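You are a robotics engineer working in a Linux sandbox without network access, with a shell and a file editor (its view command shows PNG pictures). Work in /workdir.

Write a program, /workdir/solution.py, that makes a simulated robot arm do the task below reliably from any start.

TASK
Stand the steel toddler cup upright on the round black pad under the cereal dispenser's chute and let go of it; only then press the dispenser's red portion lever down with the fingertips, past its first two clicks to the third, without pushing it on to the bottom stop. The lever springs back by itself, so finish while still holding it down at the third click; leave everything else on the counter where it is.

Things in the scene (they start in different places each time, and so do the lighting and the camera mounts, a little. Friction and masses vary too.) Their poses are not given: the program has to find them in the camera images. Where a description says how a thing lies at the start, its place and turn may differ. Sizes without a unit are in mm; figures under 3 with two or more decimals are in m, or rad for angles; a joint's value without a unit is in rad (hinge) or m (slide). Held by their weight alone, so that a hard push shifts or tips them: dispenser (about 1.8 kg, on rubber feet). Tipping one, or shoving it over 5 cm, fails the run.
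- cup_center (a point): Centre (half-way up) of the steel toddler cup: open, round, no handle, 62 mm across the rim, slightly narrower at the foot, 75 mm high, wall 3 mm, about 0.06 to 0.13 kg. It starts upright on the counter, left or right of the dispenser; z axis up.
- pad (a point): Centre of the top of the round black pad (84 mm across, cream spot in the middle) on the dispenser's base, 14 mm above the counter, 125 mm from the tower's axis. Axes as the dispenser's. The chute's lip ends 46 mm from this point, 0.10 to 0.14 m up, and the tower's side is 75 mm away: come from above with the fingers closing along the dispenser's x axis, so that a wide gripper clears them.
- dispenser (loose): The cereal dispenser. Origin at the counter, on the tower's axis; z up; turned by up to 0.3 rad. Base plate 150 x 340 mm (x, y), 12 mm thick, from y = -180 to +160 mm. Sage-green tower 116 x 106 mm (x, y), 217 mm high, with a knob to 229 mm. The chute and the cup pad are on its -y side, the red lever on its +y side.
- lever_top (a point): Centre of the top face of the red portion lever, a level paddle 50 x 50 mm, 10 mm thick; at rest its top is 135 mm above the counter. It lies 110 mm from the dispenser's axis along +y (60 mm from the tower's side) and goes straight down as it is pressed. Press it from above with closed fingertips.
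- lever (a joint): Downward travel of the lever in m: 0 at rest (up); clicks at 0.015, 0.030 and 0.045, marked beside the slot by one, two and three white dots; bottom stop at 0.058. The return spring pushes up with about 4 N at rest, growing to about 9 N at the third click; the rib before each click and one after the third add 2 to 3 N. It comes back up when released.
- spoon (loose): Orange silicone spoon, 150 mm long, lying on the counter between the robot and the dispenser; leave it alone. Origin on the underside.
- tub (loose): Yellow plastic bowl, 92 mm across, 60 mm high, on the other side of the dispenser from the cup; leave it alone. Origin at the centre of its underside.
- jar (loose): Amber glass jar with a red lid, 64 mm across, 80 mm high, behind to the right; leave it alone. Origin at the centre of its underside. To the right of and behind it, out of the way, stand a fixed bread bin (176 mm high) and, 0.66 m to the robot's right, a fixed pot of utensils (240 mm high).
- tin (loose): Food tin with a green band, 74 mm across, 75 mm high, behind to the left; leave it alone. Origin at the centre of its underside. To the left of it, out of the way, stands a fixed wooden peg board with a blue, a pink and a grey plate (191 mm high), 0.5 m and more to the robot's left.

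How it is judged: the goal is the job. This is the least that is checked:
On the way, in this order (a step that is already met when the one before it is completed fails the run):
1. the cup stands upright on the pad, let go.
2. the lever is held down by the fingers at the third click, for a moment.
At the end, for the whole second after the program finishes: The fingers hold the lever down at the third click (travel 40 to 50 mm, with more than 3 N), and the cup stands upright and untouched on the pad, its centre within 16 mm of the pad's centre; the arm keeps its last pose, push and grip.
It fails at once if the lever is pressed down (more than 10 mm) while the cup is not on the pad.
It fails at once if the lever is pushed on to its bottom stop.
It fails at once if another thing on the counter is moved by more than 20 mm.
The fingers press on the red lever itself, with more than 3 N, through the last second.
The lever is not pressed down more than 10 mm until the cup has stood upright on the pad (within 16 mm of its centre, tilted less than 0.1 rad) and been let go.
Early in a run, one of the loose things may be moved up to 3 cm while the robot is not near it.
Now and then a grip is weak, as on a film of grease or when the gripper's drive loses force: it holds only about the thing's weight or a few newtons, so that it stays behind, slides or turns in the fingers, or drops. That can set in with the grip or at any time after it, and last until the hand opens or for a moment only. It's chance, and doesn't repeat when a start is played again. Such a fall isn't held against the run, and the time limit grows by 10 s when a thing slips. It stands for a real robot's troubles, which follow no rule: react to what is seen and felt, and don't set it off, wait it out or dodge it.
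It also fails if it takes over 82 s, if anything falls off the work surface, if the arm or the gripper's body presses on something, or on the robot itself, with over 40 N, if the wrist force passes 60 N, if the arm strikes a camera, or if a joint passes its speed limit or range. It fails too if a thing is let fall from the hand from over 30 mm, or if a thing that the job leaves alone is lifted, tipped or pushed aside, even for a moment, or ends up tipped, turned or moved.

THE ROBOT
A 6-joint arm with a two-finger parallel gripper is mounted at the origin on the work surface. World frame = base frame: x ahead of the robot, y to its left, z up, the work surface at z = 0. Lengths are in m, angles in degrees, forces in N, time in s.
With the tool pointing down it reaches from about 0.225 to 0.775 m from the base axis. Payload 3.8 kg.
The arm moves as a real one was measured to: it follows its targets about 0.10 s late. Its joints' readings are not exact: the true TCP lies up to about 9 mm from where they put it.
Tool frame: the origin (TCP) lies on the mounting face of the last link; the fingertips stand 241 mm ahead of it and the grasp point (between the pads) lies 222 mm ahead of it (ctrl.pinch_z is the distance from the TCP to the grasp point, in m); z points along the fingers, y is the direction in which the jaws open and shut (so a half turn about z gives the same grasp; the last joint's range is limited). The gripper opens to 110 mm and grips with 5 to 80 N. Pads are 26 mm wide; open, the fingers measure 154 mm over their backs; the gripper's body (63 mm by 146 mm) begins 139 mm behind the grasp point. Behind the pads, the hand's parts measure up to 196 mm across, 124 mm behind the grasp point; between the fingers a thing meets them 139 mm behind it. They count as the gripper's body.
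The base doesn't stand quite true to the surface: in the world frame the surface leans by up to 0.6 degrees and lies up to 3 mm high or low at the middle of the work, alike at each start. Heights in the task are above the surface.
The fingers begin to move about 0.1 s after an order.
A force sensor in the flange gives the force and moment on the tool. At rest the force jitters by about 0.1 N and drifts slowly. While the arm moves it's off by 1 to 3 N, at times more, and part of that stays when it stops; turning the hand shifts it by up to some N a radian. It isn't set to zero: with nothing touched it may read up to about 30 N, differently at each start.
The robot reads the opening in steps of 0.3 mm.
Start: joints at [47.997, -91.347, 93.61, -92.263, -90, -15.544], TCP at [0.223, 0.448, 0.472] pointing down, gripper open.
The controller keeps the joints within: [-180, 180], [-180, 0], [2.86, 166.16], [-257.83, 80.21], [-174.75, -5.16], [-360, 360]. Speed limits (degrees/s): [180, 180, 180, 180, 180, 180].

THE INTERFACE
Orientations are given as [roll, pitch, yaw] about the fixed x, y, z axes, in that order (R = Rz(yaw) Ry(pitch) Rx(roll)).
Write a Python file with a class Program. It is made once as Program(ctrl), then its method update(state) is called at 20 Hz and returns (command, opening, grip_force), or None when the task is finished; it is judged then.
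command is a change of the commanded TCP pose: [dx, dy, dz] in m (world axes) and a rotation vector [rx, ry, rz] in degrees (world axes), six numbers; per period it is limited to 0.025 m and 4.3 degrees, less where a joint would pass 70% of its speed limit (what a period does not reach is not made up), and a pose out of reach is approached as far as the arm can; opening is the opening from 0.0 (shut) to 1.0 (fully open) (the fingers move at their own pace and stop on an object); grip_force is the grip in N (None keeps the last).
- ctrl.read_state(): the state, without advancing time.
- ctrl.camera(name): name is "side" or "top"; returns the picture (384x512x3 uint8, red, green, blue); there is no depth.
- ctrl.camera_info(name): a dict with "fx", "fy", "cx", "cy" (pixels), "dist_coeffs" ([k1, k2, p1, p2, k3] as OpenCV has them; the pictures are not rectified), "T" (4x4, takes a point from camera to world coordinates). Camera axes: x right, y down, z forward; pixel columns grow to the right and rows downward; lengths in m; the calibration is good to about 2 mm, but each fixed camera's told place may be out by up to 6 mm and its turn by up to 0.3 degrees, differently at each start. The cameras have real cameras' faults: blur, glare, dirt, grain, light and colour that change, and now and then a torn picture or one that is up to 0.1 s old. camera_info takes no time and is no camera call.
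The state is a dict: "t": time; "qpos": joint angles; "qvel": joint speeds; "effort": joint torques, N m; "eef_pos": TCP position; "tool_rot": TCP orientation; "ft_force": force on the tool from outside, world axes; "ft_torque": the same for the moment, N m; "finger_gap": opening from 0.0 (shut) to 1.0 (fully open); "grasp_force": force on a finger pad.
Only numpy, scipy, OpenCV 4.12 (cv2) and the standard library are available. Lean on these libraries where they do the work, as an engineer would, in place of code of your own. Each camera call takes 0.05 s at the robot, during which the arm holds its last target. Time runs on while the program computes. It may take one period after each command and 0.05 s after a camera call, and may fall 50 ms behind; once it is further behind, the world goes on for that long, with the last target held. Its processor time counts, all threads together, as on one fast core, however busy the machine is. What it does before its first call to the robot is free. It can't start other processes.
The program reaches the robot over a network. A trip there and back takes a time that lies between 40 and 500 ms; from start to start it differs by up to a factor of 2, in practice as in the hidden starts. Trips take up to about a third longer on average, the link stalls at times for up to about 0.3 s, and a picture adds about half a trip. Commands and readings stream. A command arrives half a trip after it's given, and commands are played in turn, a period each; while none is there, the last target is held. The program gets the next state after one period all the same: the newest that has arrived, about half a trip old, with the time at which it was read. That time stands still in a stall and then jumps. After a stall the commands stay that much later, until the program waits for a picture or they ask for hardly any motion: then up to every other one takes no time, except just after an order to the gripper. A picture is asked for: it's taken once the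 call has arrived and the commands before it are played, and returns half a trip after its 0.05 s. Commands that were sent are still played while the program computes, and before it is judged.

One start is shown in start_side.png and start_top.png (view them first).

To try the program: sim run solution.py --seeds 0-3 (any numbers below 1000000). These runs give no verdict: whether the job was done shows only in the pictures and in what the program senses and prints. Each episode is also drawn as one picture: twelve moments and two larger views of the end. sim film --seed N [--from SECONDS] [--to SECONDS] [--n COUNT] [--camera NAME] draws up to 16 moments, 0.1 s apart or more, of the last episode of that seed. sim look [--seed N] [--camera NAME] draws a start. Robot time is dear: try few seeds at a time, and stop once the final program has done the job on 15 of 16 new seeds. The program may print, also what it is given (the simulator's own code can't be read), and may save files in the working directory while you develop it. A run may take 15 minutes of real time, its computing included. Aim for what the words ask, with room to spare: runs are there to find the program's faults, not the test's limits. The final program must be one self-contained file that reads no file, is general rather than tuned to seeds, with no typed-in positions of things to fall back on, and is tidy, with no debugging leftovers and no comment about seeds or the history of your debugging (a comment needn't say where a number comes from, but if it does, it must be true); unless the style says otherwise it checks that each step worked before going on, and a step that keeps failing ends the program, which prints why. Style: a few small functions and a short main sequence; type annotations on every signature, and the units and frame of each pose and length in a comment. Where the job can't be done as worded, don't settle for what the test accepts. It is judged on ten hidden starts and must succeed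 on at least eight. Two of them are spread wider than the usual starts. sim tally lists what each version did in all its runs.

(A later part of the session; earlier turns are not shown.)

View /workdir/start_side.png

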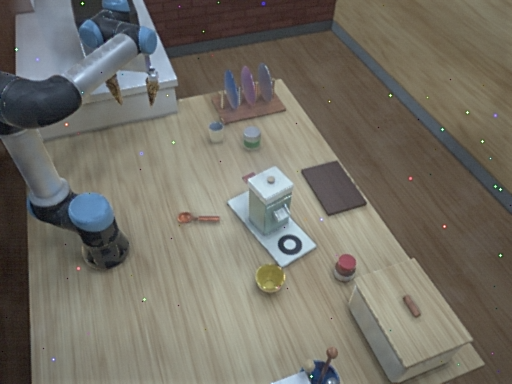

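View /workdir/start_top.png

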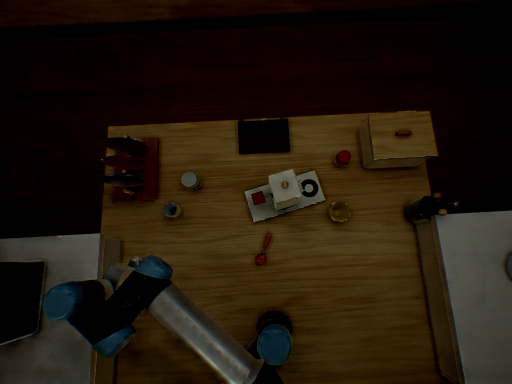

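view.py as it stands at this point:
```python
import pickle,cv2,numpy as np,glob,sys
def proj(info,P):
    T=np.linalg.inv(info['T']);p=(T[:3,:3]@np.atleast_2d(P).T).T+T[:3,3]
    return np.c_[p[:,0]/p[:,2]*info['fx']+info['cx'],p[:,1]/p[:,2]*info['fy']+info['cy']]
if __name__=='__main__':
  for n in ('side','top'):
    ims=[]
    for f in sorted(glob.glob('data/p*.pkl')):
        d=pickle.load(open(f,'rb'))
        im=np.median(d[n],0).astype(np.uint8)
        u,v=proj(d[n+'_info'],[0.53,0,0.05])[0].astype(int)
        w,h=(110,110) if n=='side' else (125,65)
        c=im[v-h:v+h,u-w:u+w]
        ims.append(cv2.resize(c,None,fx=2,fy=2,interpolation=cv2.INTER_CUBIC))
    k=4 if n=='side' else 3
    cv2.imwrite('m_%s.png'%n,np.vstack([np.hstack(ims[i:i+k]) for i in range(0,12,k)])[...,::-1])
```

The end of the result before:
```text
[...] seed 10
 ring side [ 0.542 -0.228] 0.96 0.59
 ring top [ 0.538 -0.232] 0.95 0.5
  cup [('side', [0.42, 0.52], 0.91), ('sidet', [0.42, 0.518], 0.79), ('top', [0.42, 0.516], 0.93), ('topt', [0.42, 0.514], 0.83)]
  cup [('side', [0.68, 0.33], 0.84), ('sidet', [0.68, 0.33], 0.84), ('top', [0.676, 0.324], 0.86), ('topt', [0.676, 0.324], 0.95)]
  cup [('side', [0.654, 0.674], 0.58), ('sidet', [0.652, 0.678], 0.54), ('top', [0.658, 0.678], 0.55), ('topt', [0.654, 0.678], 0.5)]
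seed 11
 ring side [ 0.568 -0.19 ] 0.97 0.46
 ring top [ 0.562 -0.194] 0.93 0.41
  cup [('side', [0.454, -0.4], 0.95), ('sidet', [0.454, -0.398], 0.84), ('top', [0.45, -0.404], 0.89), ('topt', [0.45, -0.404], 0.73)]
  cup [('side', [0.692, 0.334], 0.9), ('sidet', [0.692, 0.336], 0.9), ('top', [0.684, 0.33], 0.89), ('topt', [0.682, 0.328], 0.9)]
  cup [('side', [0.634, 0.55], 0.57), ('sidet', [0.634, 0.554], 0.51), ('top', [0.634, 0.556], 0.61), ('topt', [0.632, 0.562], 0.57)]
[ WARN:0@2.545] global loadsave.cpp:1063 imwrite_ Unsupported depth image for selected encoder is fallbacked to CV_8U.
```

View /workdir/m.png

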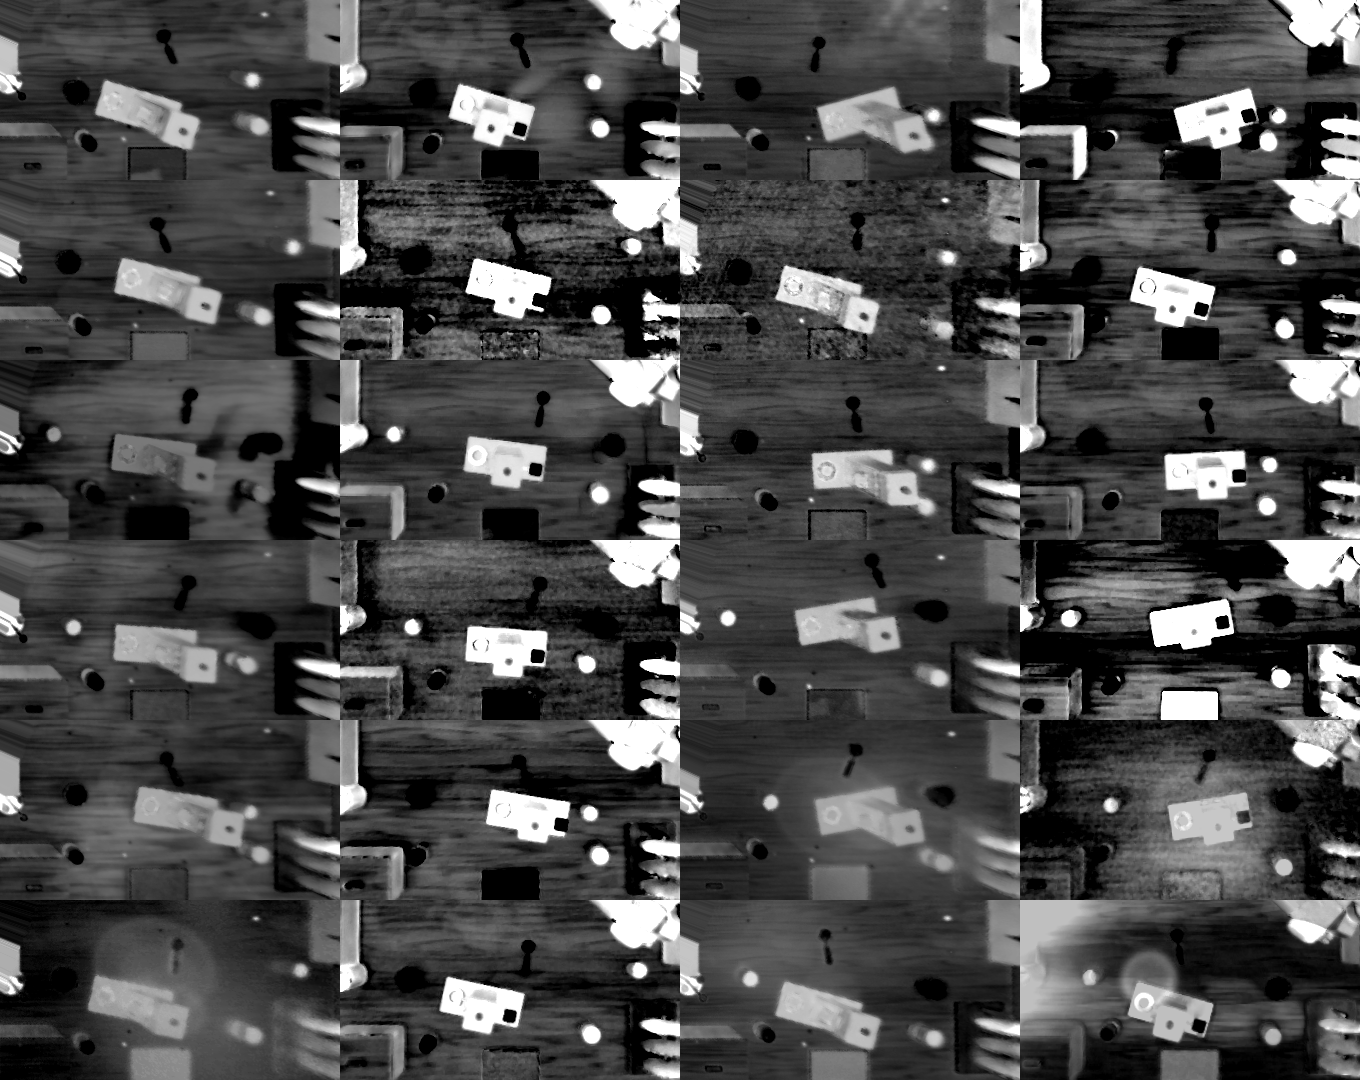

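```bash
cd /workdir; mkdir -p logs; sed '/^if __name__/,$d' per.py > exp.py; cat >> exp.py <<'E'
import os
from scipy.spatial.transform import Rotation as Ro
class Program:
    def __init__(s,c): s.c=c;s.g=None;s.log=[];s.pics=[];s.tag='';s.op=1.;s.F=20.
    def update(s,st):
        s.st=st
        if s.g is None:
            s.p=st['eef_pos']-[0,0,s.c.pinch_z];s.yaw=st['tool_rot'][2];s.g=s.main()
        s.log.append(dict(st,cmd=s.p.copy(),tag=s.tag))
        try: return next(s.g)
        except StopIteration:
            pickle.dump((s.log,s.pics,{n:s.c.camera_info(n) for n in('side','top')}),open('/workdir/logs/e%03d.pkl'%len(os.listdir('/workdir/logs')),'wb'))
    def step(s,p,yaw):
        d=np.r_[p-s.p,0,0,yaw-s.yaw];s.p=np.array(p);s.yaw=yaw;return d,s.op,s.F
    def move(s,p,yaw=None,v=0.25,lin=False):
        yaw=s.yaw if yaw is None else yaw;p0,y0=s.p.copy(),s.yaw;p=np.array(p)
        n=int(max(np.linalg.norm(p-p0)/v,abs(yaw-y0)/45,0.3)*20)+1
        for i in range(1,n+1):
            u=i/n if lin else .5-.5*np.cos(np.pi*i/n);yield s.step(p0+(p-p0)*u,y0+(yaw-y0)*u)
    def wait(s,t):
        for i in range(int(t*20)): yield s.step(s.p,s.yaw)
    def snap(s,tag,k=2):
        d={n:[s.c.camera(n) for i in range(k)] for n in('side','top')};s.pics.append((tag,s.p.copy(),s.yaw,d));return {n:clean(d[n]) for n in d}
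    def main(s):
        L=s.snap('start');I={n:s.c.camera_info(n) for n in L};pad={};S={}
        for n,l in L.items():
            r=rad(0.052);pad[n]=peak(ncc(rect(l.mean(2),I[n],0.014),-soft(0.042-r)*soft(r-0.021),r<0.052,0.03))[0]
            b=rect(l[...,2]-l[...,0],I[n],0.075);r=rad(0.046)
            S[n]=ncc(b,soft(0.030-r),r<0.046,0.02);S[n+'t']=ncc(b,soft(0.037-rad(.053)),rad(.053)<0.053,0.02)
        c,_,i=peak(S['top']-2*np.maximum(0,S['topt']-S['top']+.05));m=np.zeros(N,np.uint8);cv2.circle(m,i[::-1],14,1,-1)
        cup=(c+peak(S['side']*m)[0])/2
        l=L['top'];red=rect(l[...,0]-l[...,1],I['top'],0.135);r=rad(.04);a=np.abs(np.arange(-20,21)*RES);sq=soft(.025-np.maximum(*np.meshgrid(a,a)))
        X,Y=np.meshgrid(LO[0]+RES*np.arange(N[0]),LO[1]+RES*np.arange(N[1]),indexing='ij')
        lev,v,_=peak(ncc(red,sq,r<.04,.03)*(abs(np.hypot(X-pad['top'][0],Y-pad['top'][1])-.235)<.02)*(Y>pad['top'][1]+.18))
        P=(pad['top']+pad['side'])/2;ey=lev-pad['top'];print('cup',cup,'pad',pad,'lev',lev,v,np.linalg.norm(ey));ey/=np.linalg.norm(ey);ex=np.array([ey[1],-ey[0]]);lev=P+.235*ey
        yaw=-90+np.degrees(np.arctan2(ex[1],ex[0]))
        s.tag='hover';yield from s.move([*s.p[:2],.28]);yield from s.move([*cup,.28],yaw);yield from s.move([*cup,.13]);yield from s.wait(.4);s.snap('hover')
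        s.tag='down';yield from s.move([*cup,.045],v=.1);yield from s.wait(.4);s.snap('around')
        s.tag='close';s.op=0.;yield from s.wait(1.5);s.snap('closed')
        s.tag='lift';yield from s.move([*cup,.08],v=.1);yield from s.wait(.8);s.snap('lifted')
        s.tag='carry'
        if cup[1]>P[1]:
            yield from s.move([*(P+.36*ey-.19*ex),.08],v=.15);yield from s.move([*(P-.02*ey-.19*ex),.08],v=.15)
        yield from s.move([*(P-.02*ey),.08],v=.15);yield from s.move([*P,.075],v=.1);yield from s.wait(.5);s.snap('above')
        s.tag='set';yield from s.wait(.4);f0=s.st['ft_force'][2]
        while s.st['ft_force'][2]-f0<4 and s.p[2]>.04: yield s.step(s.p-[0,0,.0003],s.yaw)
        yield from s.wait(.6);s.snap('set');s.tag='open';s.op=.9;yield from s.wait(1.2);s.snap('open')
        s.tag='up';yield from s.move([*(P-.015*ey),s.p[2]]);yield from s.move([*s.p[:2],.29]);s.op=0;yield from s.move([*lev,.29]);s.snap('overlever');yield from s.move([*lev,.175]);yield from s.wait(.6);s.snap('atlever')
        s.tag='press';yield from s.wait(.5);f0=s.st['ft_force'][2]
        while s.st['ft_force'][2]-f0<3 and s.p[2]>.12: yield s.step(s.p-[0,0,.0005],s.yaw)
        z=s.st['eef_pos'][2]-s.c.pinch_z;print('contact',z);yield from s.move([*lev,z-.050],v=.01,lin=True);yield from s.wait(1);s.snap('end')
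E
sim run exp.py --seeds 0,6 --film; ls pics logs
```

```text
seed 0: ran (39.85 s, 0.23 s of it while the program computed)
  peaks (forces smoothed over 0.04 s; joint_speed as a share of its limit): {'wrist_N': 12.6, 'joint_speed': 0.29}
  printed:
    cup [0.463 0.331] pad {'side': array([ 0.564, -0.192]), 'top': array([ 0.57, -0.19])} lev [0.636 0.036] 0.8760212 0.2354400135915728
    contact 0.15694165482723382
seed 6: ran (39.56 s, 0.23 s of it while the program computed)
  peaks (forces smoothed over 0.04 s; joint_speed as a share of its limit): {'wrist_N': 14.12, 'joint_speed': 0.41}
  printed:
    cup [ 0.488 -0.391] pad {'side': array([ 0.576, -0.126]), 'top': array([ 0.572, -0.132])} lev [0.586 0.104] 0.92513585 0.2364148895480147
    contact 0.15722881764837277
seed 0 drawn, picture: /workdir/pics/film_14_0.png
seed 6 drawn, picture: /workdir/pics/film_14_6.png
2 run
logs:
e000.pkl
e001.pkl

pics:
film_14_0.png
film_14_6.png
look_1.png
```

```bash
cd /workdir; cat > plot.py <<'E'
import pickle,cv2,numpy as np,sys
from view import proj
def chart(x,ys,w=1500,h=260,title='',marks=()):
    im=np.full((h,w,3),255,np.uint8);x=np.array(x);ys=np.array(ys).reshape(len(x),-1);lo,hi=ys.min(),ys.max()+1e-9
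    fx=lambda v:60+(v-x.min())/(np.ptp(x)+1e-9)*(w-70);fy=lambda v:h-20-(v-lo)/(hi-lo)*(h-40)
    for v in np.linspace(lo,hi,6): cv2.line(im,(60,int(fy(v))),(w,int(fy(v))),(220,)*3);cv2.putText(im,'%.1f'%v,(0,int(fy(v))),0,.45,(0,0,0))
    for v in np.linspace(x.min(),x.max(),16): cv2.line(im,(int(fx(v)),0),(int(fx(v)),h-20),(220,)*3);cv2.putText(im,'%.1f'%v,(int(fx(v))-15,h-4),0,.45,(0,0,0))
    for k in range(ys.shape[1]): cv2.polylines(im,[np.int32(np.c_[fx(x),fy(ys[:,k])])],False,[(0,0,220),(0,160,0),(220,0,0),(0,0,0)][k],1,cv2.LINE_AA)
    for v,t in marks: cv2.putText(im,t,(int(fx(v)),30),0,.45,(150,0,150))
    cv2.putText(im,title,(70,14),0,.5,(0,0,0));return im
def plot(log):
    A=lambda k:np.array([l[k] for l in log]);t=A('t');tag=A('tag');mk=[(t[i],tag[i]) for i in range(1,len(t)) if tag[i]!=tag[i-1]]
    p=(A('eef_pos')-[0,0,.2224])*1e3;F=A('ft_force')-log[0]['ft_force'];m=tag=='press'
    ims=[chart(t,F,title='F',marks=mk),chart(t,np.c_[A('finger_gap')*110,A('grasp_force')],title='gap, grip'),chart(t,p,title='pos')]
    if m.any(): ims.append(chart(p[m,2],F[m],title='press'))
    return np.vstack(ims)
if __name__=='__main__':
    log,pics,I=pickle.load(open(sys.argv[1],'rb'));cv2.imwrite('m.png',plot(log))
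    T=[]
    for tag,p,yaw,d in pics[1:]:
        col=[]
        for n in('side','top'):
            im=np.mean(d[n],0);u,v=proj(I[n],p if tag not in('overlever','atlever','end') else pics[-4][1])[0].astype(int);im=np.pad(im,((60,60),(60,60),(0,0)))
            c=im[v+15:v+105,u+20:u+100];c=np.clip(c*min(4,240/np.percentile(c,98)),0,255).astype(np.uint8);c=cv2.resize(c,None,fx=4,fy=4,interpolation=cv2.INTER_CUBIC);cv2.putText(c,tag,(0,15),0,.6,(255,0,0));col.append(c)
        T.append(np.vstack(col))
    while len(T)%5:T.append(T[0]*0)
    cv2.imwrite('m2.png',np.vstack([np.hstack(T[i:i+5]) for i in range(0,len(T),5)])[...,::-1])
E
python3 plot.py logs/e000.pkl
```

View /workdir/pics/film_14_0.png

View /workdir/m.png

View /workdir/m2.png

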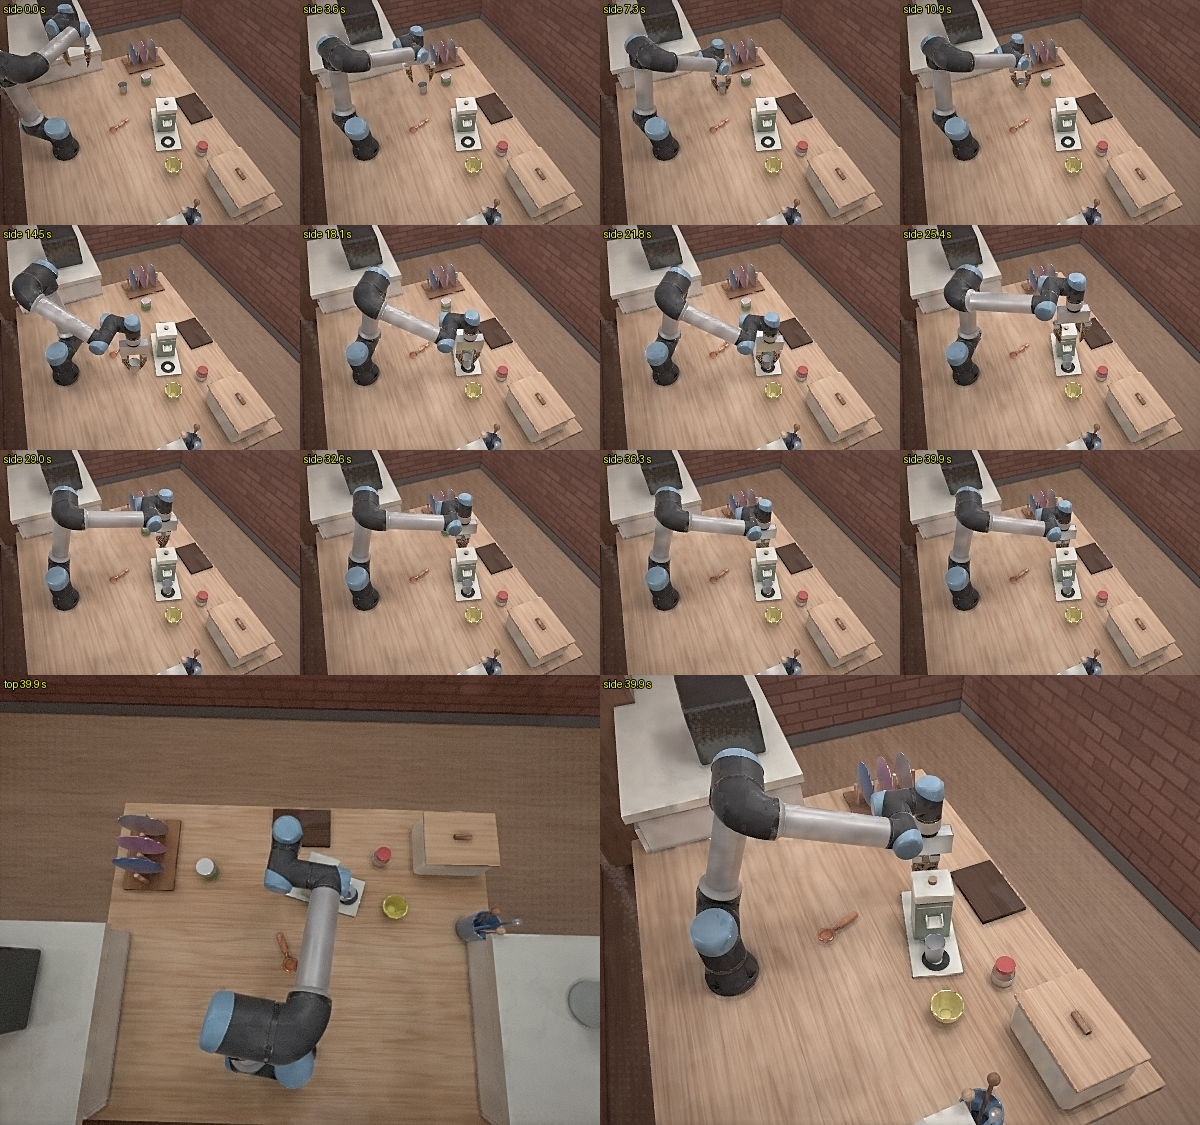

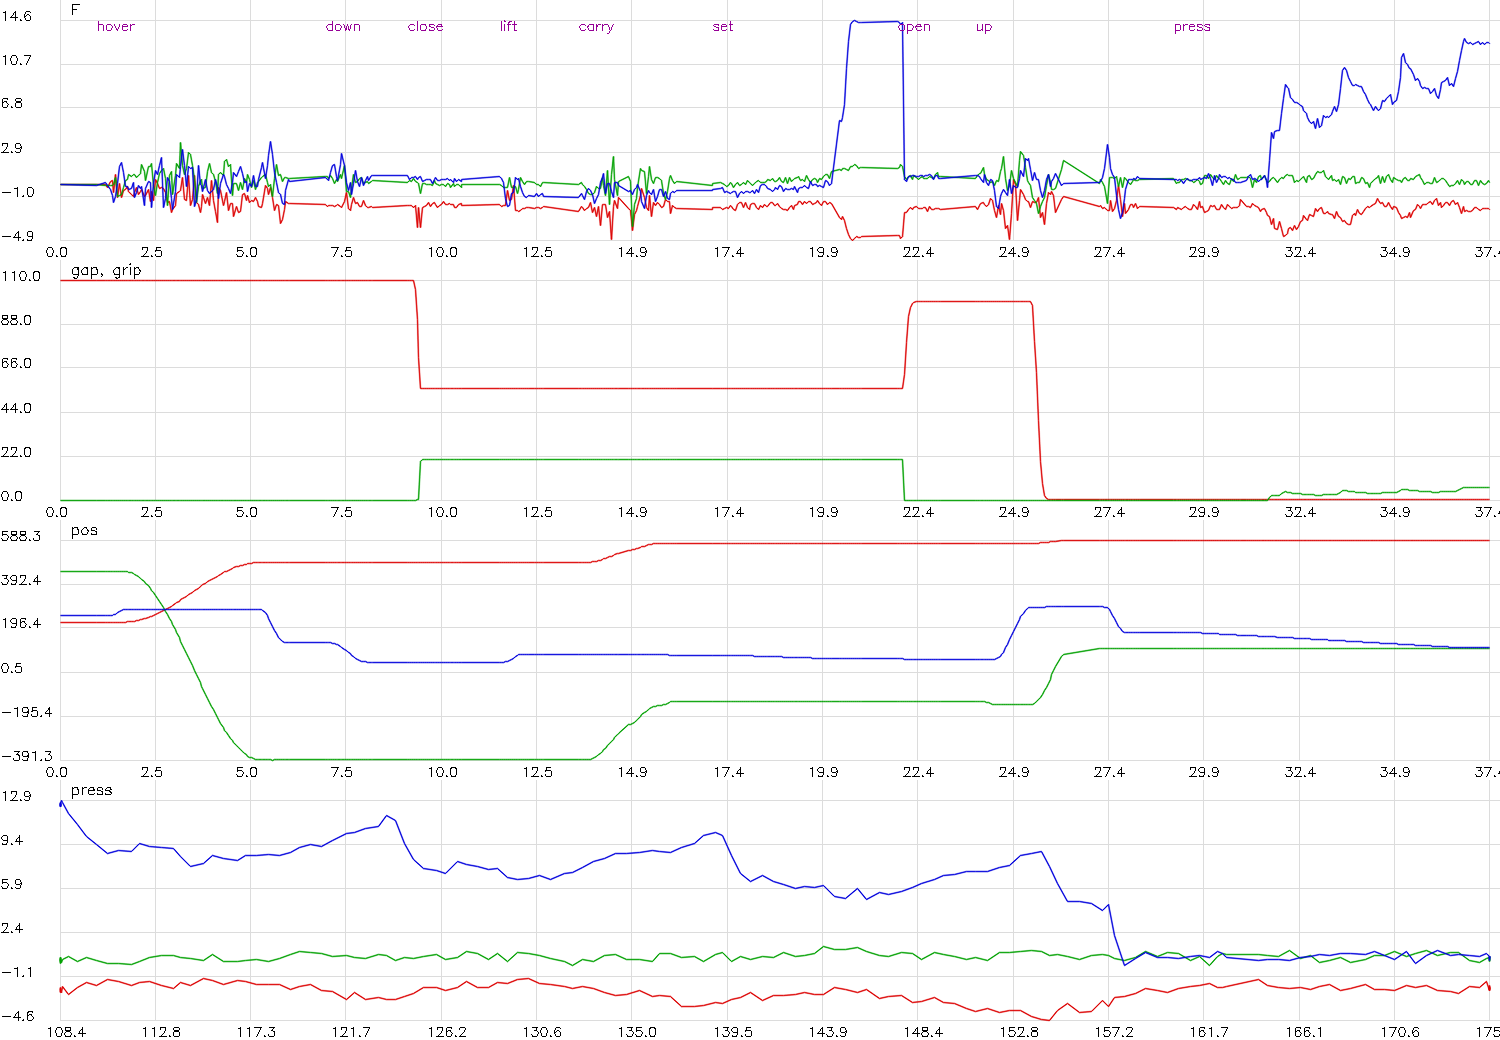

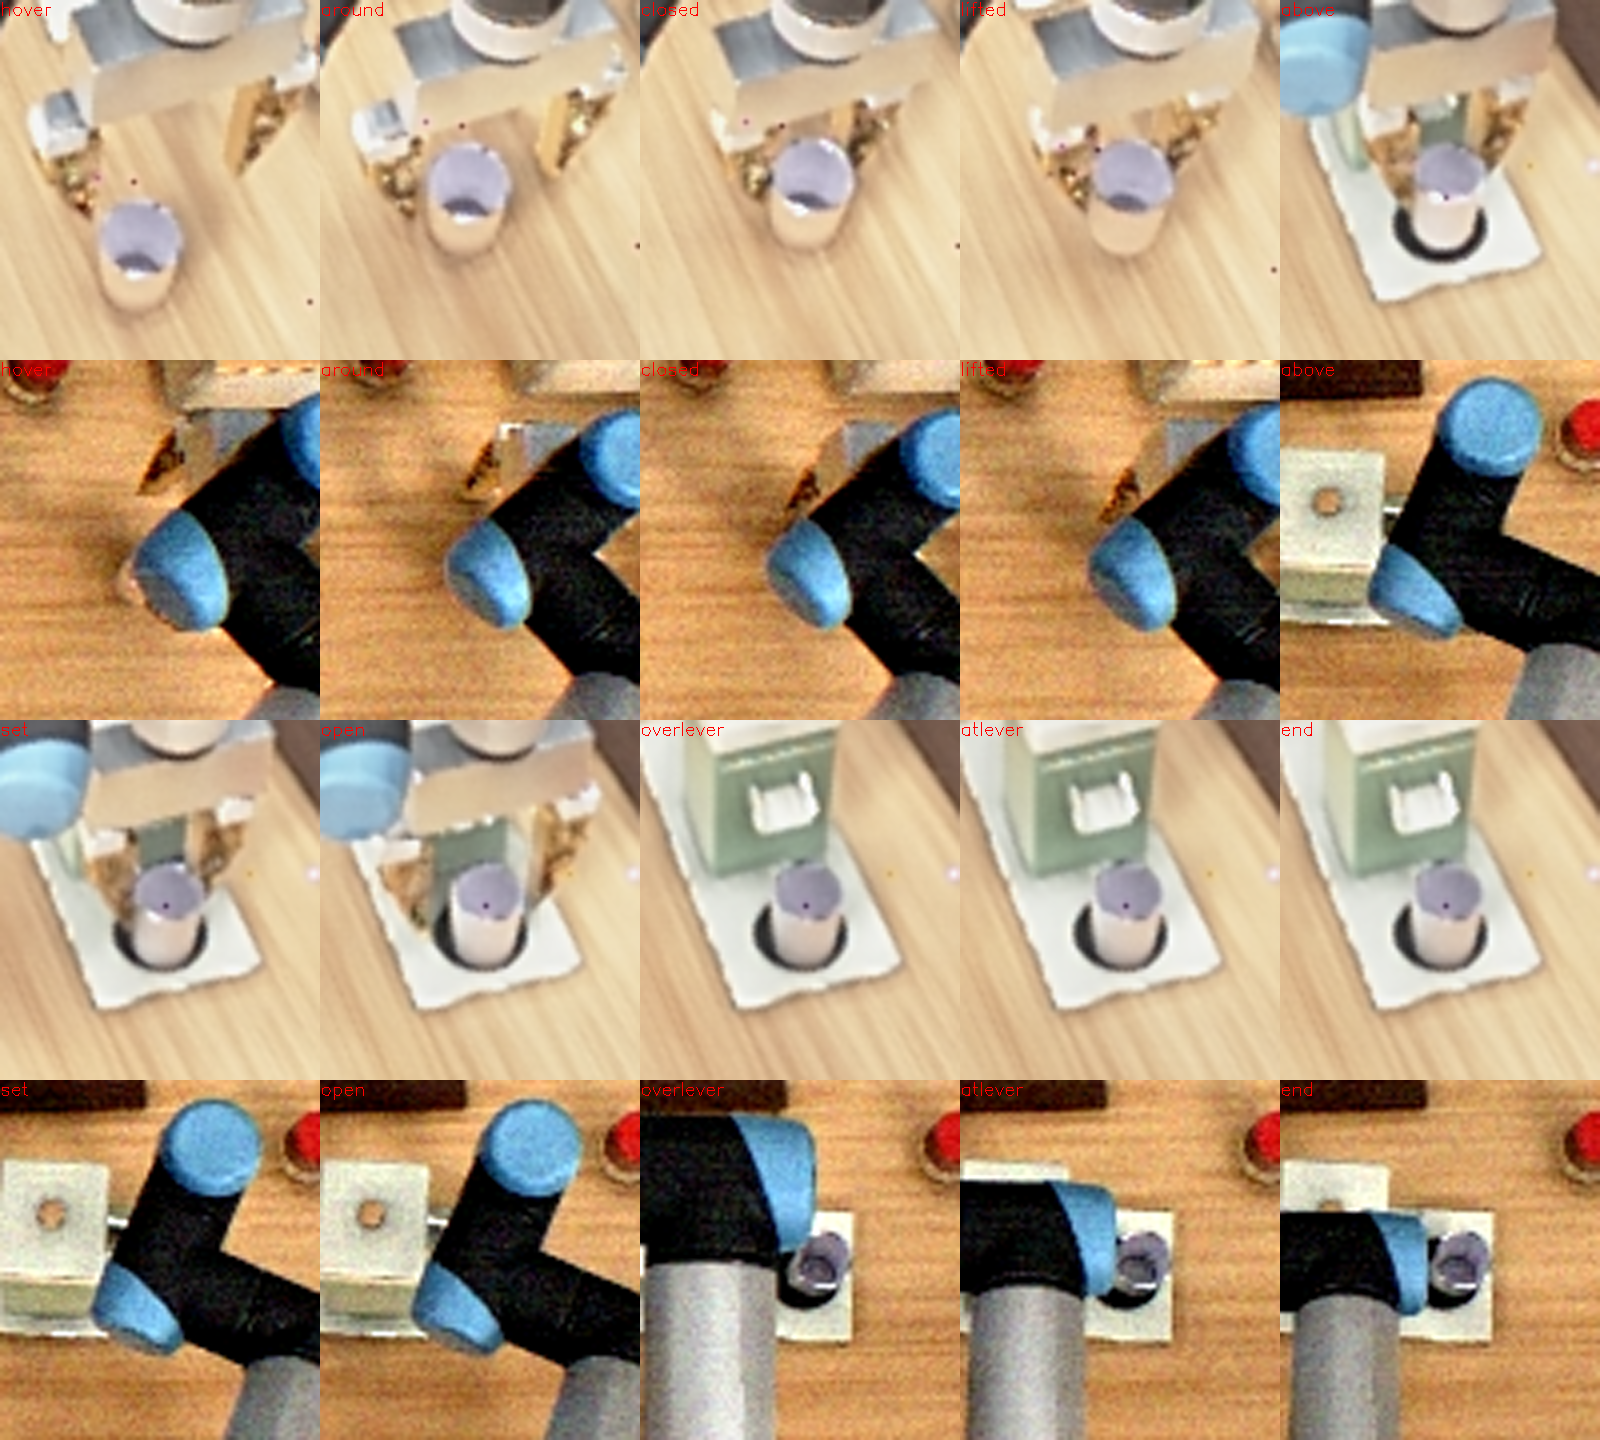

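```bash
cd /workdir; python3 plot.py logs/e001.pkl; python3 -c "
import pickle,numpy as np
np.set_printoptions(precision=2,suppress=True,linewidth=200)
for f in 0,1:
  log=pickle.load(open('logs/e00%d.pkl'%f,'rb'))[0]
  for i,l in enumerate(log):
    if (l['tag']=='set' and l['ft_force'][2]-log[0]['ft_force'][2]>1 ) or (l['tag']=='close' and i%2) or (l['tag']=='lift' and i%4==0): print(l['tag'],round(l['t'],2),l['cmd']*1e3,(l['eef_pos']-[0,0,.2224])*1e3,l['ft_force']-log[0]['ft_force'],round(l['finger_gap']*110,1),round(l['grasp_force'],1))
"
```

View /workdir/m.png

View /workdir/m2.png

```text
close 9.12 [ 488. -391.   45.] [ 487.99 -390.99   45.  ] [-1.83  0.42  0.5 ] 110.0 0.0
close 9.22 [ 488. -391.   45.] [ 487.98 -391.01   45.01] [-2.06  0.53  0.67] 110.0 0.0
close 9.32 [ 488. -391.   45.] [ 487.99 -390.99   44.98] [-3.84  0.16  0.47] 90.3 0.2
close 9.43 [ 488. -391.   45.] [ 487.99 -391.01   44.99] [-3.81 -0.79  0.72] 55.8 19.5
close 9.53 [ 488. -391.   45.] [ 488.   -390.99   44.98] [-1.91  0.15  0.37] 55.8 20.1
close 9.62 [ 488. -391.   45.] [ 488.01 -390.98   44.99] [-1.6   0.03  0.42] 55.8 20.1
close 9.72 [ 488. -391.   45.] [ 488.   -390.98   44.97] [-1.71 -0.02  0.12] 55.8 20.1
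close 9.81 [ 488. -391.   45.] [ 487.99 -391.     45.  ] [-1.73  0.13  0.65] 55.8 20.1
close 9.91 [ 488. -391.   45.] [ 488.   -391.     44.99] [-1.84 -0.11  0.4 ] 55.8 20.1
close 10.02 [ 488. -391.   45.] [ 488.   -390.98   44.97] [-1.48  0.01  0.47] 55.8 20.1
close 10.12 [ 488. -391.   45.] [ 487.99 -391.     44.98] [-1.8   0.13  0.59] 55.8 20.1
close 10.21 [ 488. -391.   45.] [ 487.99 -391.     44.99] [-1.79 -0.21  0.45] 55.8 20.1
close 10.32 [ 488. -391.   45.] [ 488.   -390.99   44.99] [-1.98 -0.12  0.54] 55.8 20.1
close 10.41 [ 488. -391.   45.] [ 487.99 -390.99   44.98] [-1.77 -0.02  0.5 ] 55.8 20.1
close 10.48 [ 488. -391.   45.] [ 488.   -391.     44.97] [-1.81  0.04  0.5 ] 55.8 20.1
lift 11.49 [ 488.   -391.     46.33] [ 488.   -391.     44.98] [-1.71  0.05  0.75] 55.8 20.1
lift 11.69 [ 488.  -391.    69.2] [ 487.93 -390.94   47.28] [-0.47 -0.21 -1.96] 55.8 20.1
lift 11.89 [ 488. -391.   80.] [ 488.02 -391.04   68.93] [-2.33 -0.2   0.61] 55.8 20.1
lift 12.09 [ 488. -391.   80.] [ 487.99 -391.     79.85] [-2.08  0.29 -0.68] 55.8 20.1
lift 12.22 [ 488. -391.   80.] [ 487.98 -390.96   79.91] [-2.05  0.32 -0.99] 55.8 20.1
lift 12.49 [ 488. -391.   80.] [ 487.99 -390.98   79.91] [-1.99 -0.   -1.01] 55.8 20.1
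set 20.35 [ 574.  -129.    57.3] [ 574.02 -128.98   58.87] [-2.91  1.32  5.66] 55.8 20.1
set 20.4 [ 574.  -129.    57.3] [ 574.02 -128.99   58.87] [-3.07  1.27  5.6 ] 55.8 20.1
set 20.45 [ 574.  -129.    57.3] [ 574.04 -128.97   58.85] [-2.84  1.43  5.92] 55.8 20.2
set 20.48 [ 574.  -129.    57.3] [ 574.03 -129.     58.8 ] [-3.15  1.4   7.11] 55.8 20.2
set 20.55 [ 574.  -129.    57.3] [ 574.06 -129.     58.64] [-3.92  1.39 10.32] 55.8 20.2
set 20.6 [ 574.  -129.    57.3] [ 574.09 -128.99   58.53] [-4.39  1.22 12.71] 55.8 20.3
set 20.64 [ 574.  -129.    57.3] [ 574.09 -129.01   58.47] [-4.74  1.58 14.18] 55.8 20.3
set 20.7 [ 574.  -129.    57.3] [ 574.11 -129.02   58.43] [-4.9   1.65 14.49] 55.8 20.3
set 20.75 [ 574.  -129.    57.3] [ 574.11 -129.02   58.42] [-4.74  1.84 14.61] 55.8 20.3
set 20.8 [ 574.  -129.    57.3] [ 574.1  -129.02   58.43] [-4.62  1.68 14.48] 55.8 20.3
set 20.85 [ 574.  -129.    57.3] [ 574.1  -129.03   58.42] [-4.66  1.43 14.38] 55.8 20.3
set 20.9 [ 574.  -129.    57.3] [ 574.11 -129.02   58.41] [-4.64  1.53 14.38] 55.8 20.3
set 20.93 [ 574.  -129.    57.3] [ 574.1  -129.     58.42] [-4.63  1.54 14.43] 55.8 20.3
close 6.57 [463. 331.  45.] [463.   331.    45.01] [-1.37 -0.08  0.  ] 110.0 0.0
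close 6.67 [463. 331.  45.] [463.   331.01  45.  ] [-1.42 -0.08  0.08] 110.0 0.0
close 6.76 [463. 331.  45.] [462.99 331.02  45.  ] [-1.39  0.1   0.39] 103.2 0.0
close 6.88 [463. 331.  45.] [463.02 331.    45.04] [-1.53 -0.24  0.42] 61.3 0.1
close 6.97 [463. 331.  45.] [463.   331.    45.01] [-1.67  0.15  0.31] 57.4 19.8
close 7.07 [463. 331.  45.] [463.   331.01  45.02] [-1.38  0.24  0.44] 57.4 19.8
close 7.17 [463. 331.  45.] [463.   331.01  45.02] [-1.4   0.28  0.44] 57.4 19.8
close 7.27 [463. 331.  45.] [462.99 331.01  45.02] [-1.75  0.32  0.29] 57.4 19.8
close 7.37 [463. 331.  45.] [463.01 331.    45.  ] [-1.51  0.44  0.25] 57.4 19.8
close 7.47 [463. 331.  45.] [463.   331.01  45.  ] [-1.38  0.05  0.43] 57.4 19.8
close 7.57 [463. 331.  45.] [463.   331.02  45.01] [-1.37  0.21  0.51] 57.4 19.8
close 7.67 [463. 331.  45.] [462.99 331.01  44.98] [-1.34  0.35  0.06] 57.4 19.8
close 7.78 [463. 331.  45.] [463.   331.    45.03] [-1.4   0.32  0.39] 57.4 19.8
close 7.88 [463. 331.  45.] [463.01 331.    45.02] [-1.36  0.46  0.05] 57.4 19.8
close 7.97 [463. 331.  45.] [462.99 331.01  45.02] [-1.45  0.23  0.28] 57.4 19.8
lift 8.93 [463.   331.    50.13] [463.   331.01  45.  ] [-1.59  0.29  0.23] 57.4 19.8
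lift 9.13 [463.   331.    74.87] [462.94 330.97  51.07] [-1.14 -0.09 -1.63] 57.4 19.8
lift 9.33 [463. 331.  80.] [463.07 331.04  74.22] [-0.71  0.23 -0.51] 57.4 19.8
lift 9.53 [463. 331.  80.] [462.98 331.01  79.96] [-1.15 -0.05 -1.66] 57.4 19.8
lift 9.73 [463. 331.  80.] [462.98 331.01  79.93] [-1.5   0.13 -1.46] 57.4 19.8
lift 9.92 [463. 331.  80.] [462.98 331.    79.91] [-1.47  0.01 -1.34] 57.4 19.8
set 20.17 [ 567.  -191.    60.3] [ 566.99 -190.99   61.49] [-1.38  0.62  2.41] 57.4 19.8
set 20.22 [ 567. -191.   60.] [ 567.01 -191.01   61.37] [-2.25  0.97  5.15] 57.4 19.8
set 20.26 [ 567. -191.   60.] [ 567.02 -191.     61.29] [-2.34  1.4   7.27] 57.4 19.8
set 20.32 [ 567. -191.   60.] [ 567.05 -191.     61.12] [-1.76  1.19  8.04] 57.4 19.8
set 20.38 [ 567. -191.   60.] [ 567.08 -190.99   60.9 ] [-1.28  0.97  8.88] 57.1 19.8
set 20.41 [ 567. -191.   60.] [ 567.1  -190.99   60.84] [-1.42  1.51  9.34] 57.1 19.8
set 20.47 [ 567. -191.   60.] [ 567.12 -190.99   60.81] [-1.28  0.98  9.45] 57.1 19.8
set 20.52 [ 567. -191.   60.] [ 567.11 -190.98   60.8 ] [-1.36  1.18  9.6 ] 57.1 19.8
set 20.57 [ 567. -191.   60.] [ 567.11 -190.98   60.81] [-1.32  1.2   9.44] 57.1 19.8
set 20.61 [ 567. -191.   60.] [ 567.11 -190.99   60.78] [-1.27  1.24  9.61] 57.1 19.8
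set 20.66 [ 567. -191.   60.] [ 567.12 -190.98   60.8 ] [-1.36  1.25  9.34] 57.1 19.8
set 20.72 [ 567. -191.   60.] [ 567.1  -190.99   60.79] [-1.3   1.23  9.63] 57.1 19.8
set 20.77 [ 567. -191.   60.] [ 567.1  -190.99   60.79] [-1.29  1.28  9.6 ] 57.1 19.8
set 20.82 [ 567. -191.   60.] [ 567.11 -190.98   60.81] [-1.1   1.23  9.48] 57.1 19.8
```

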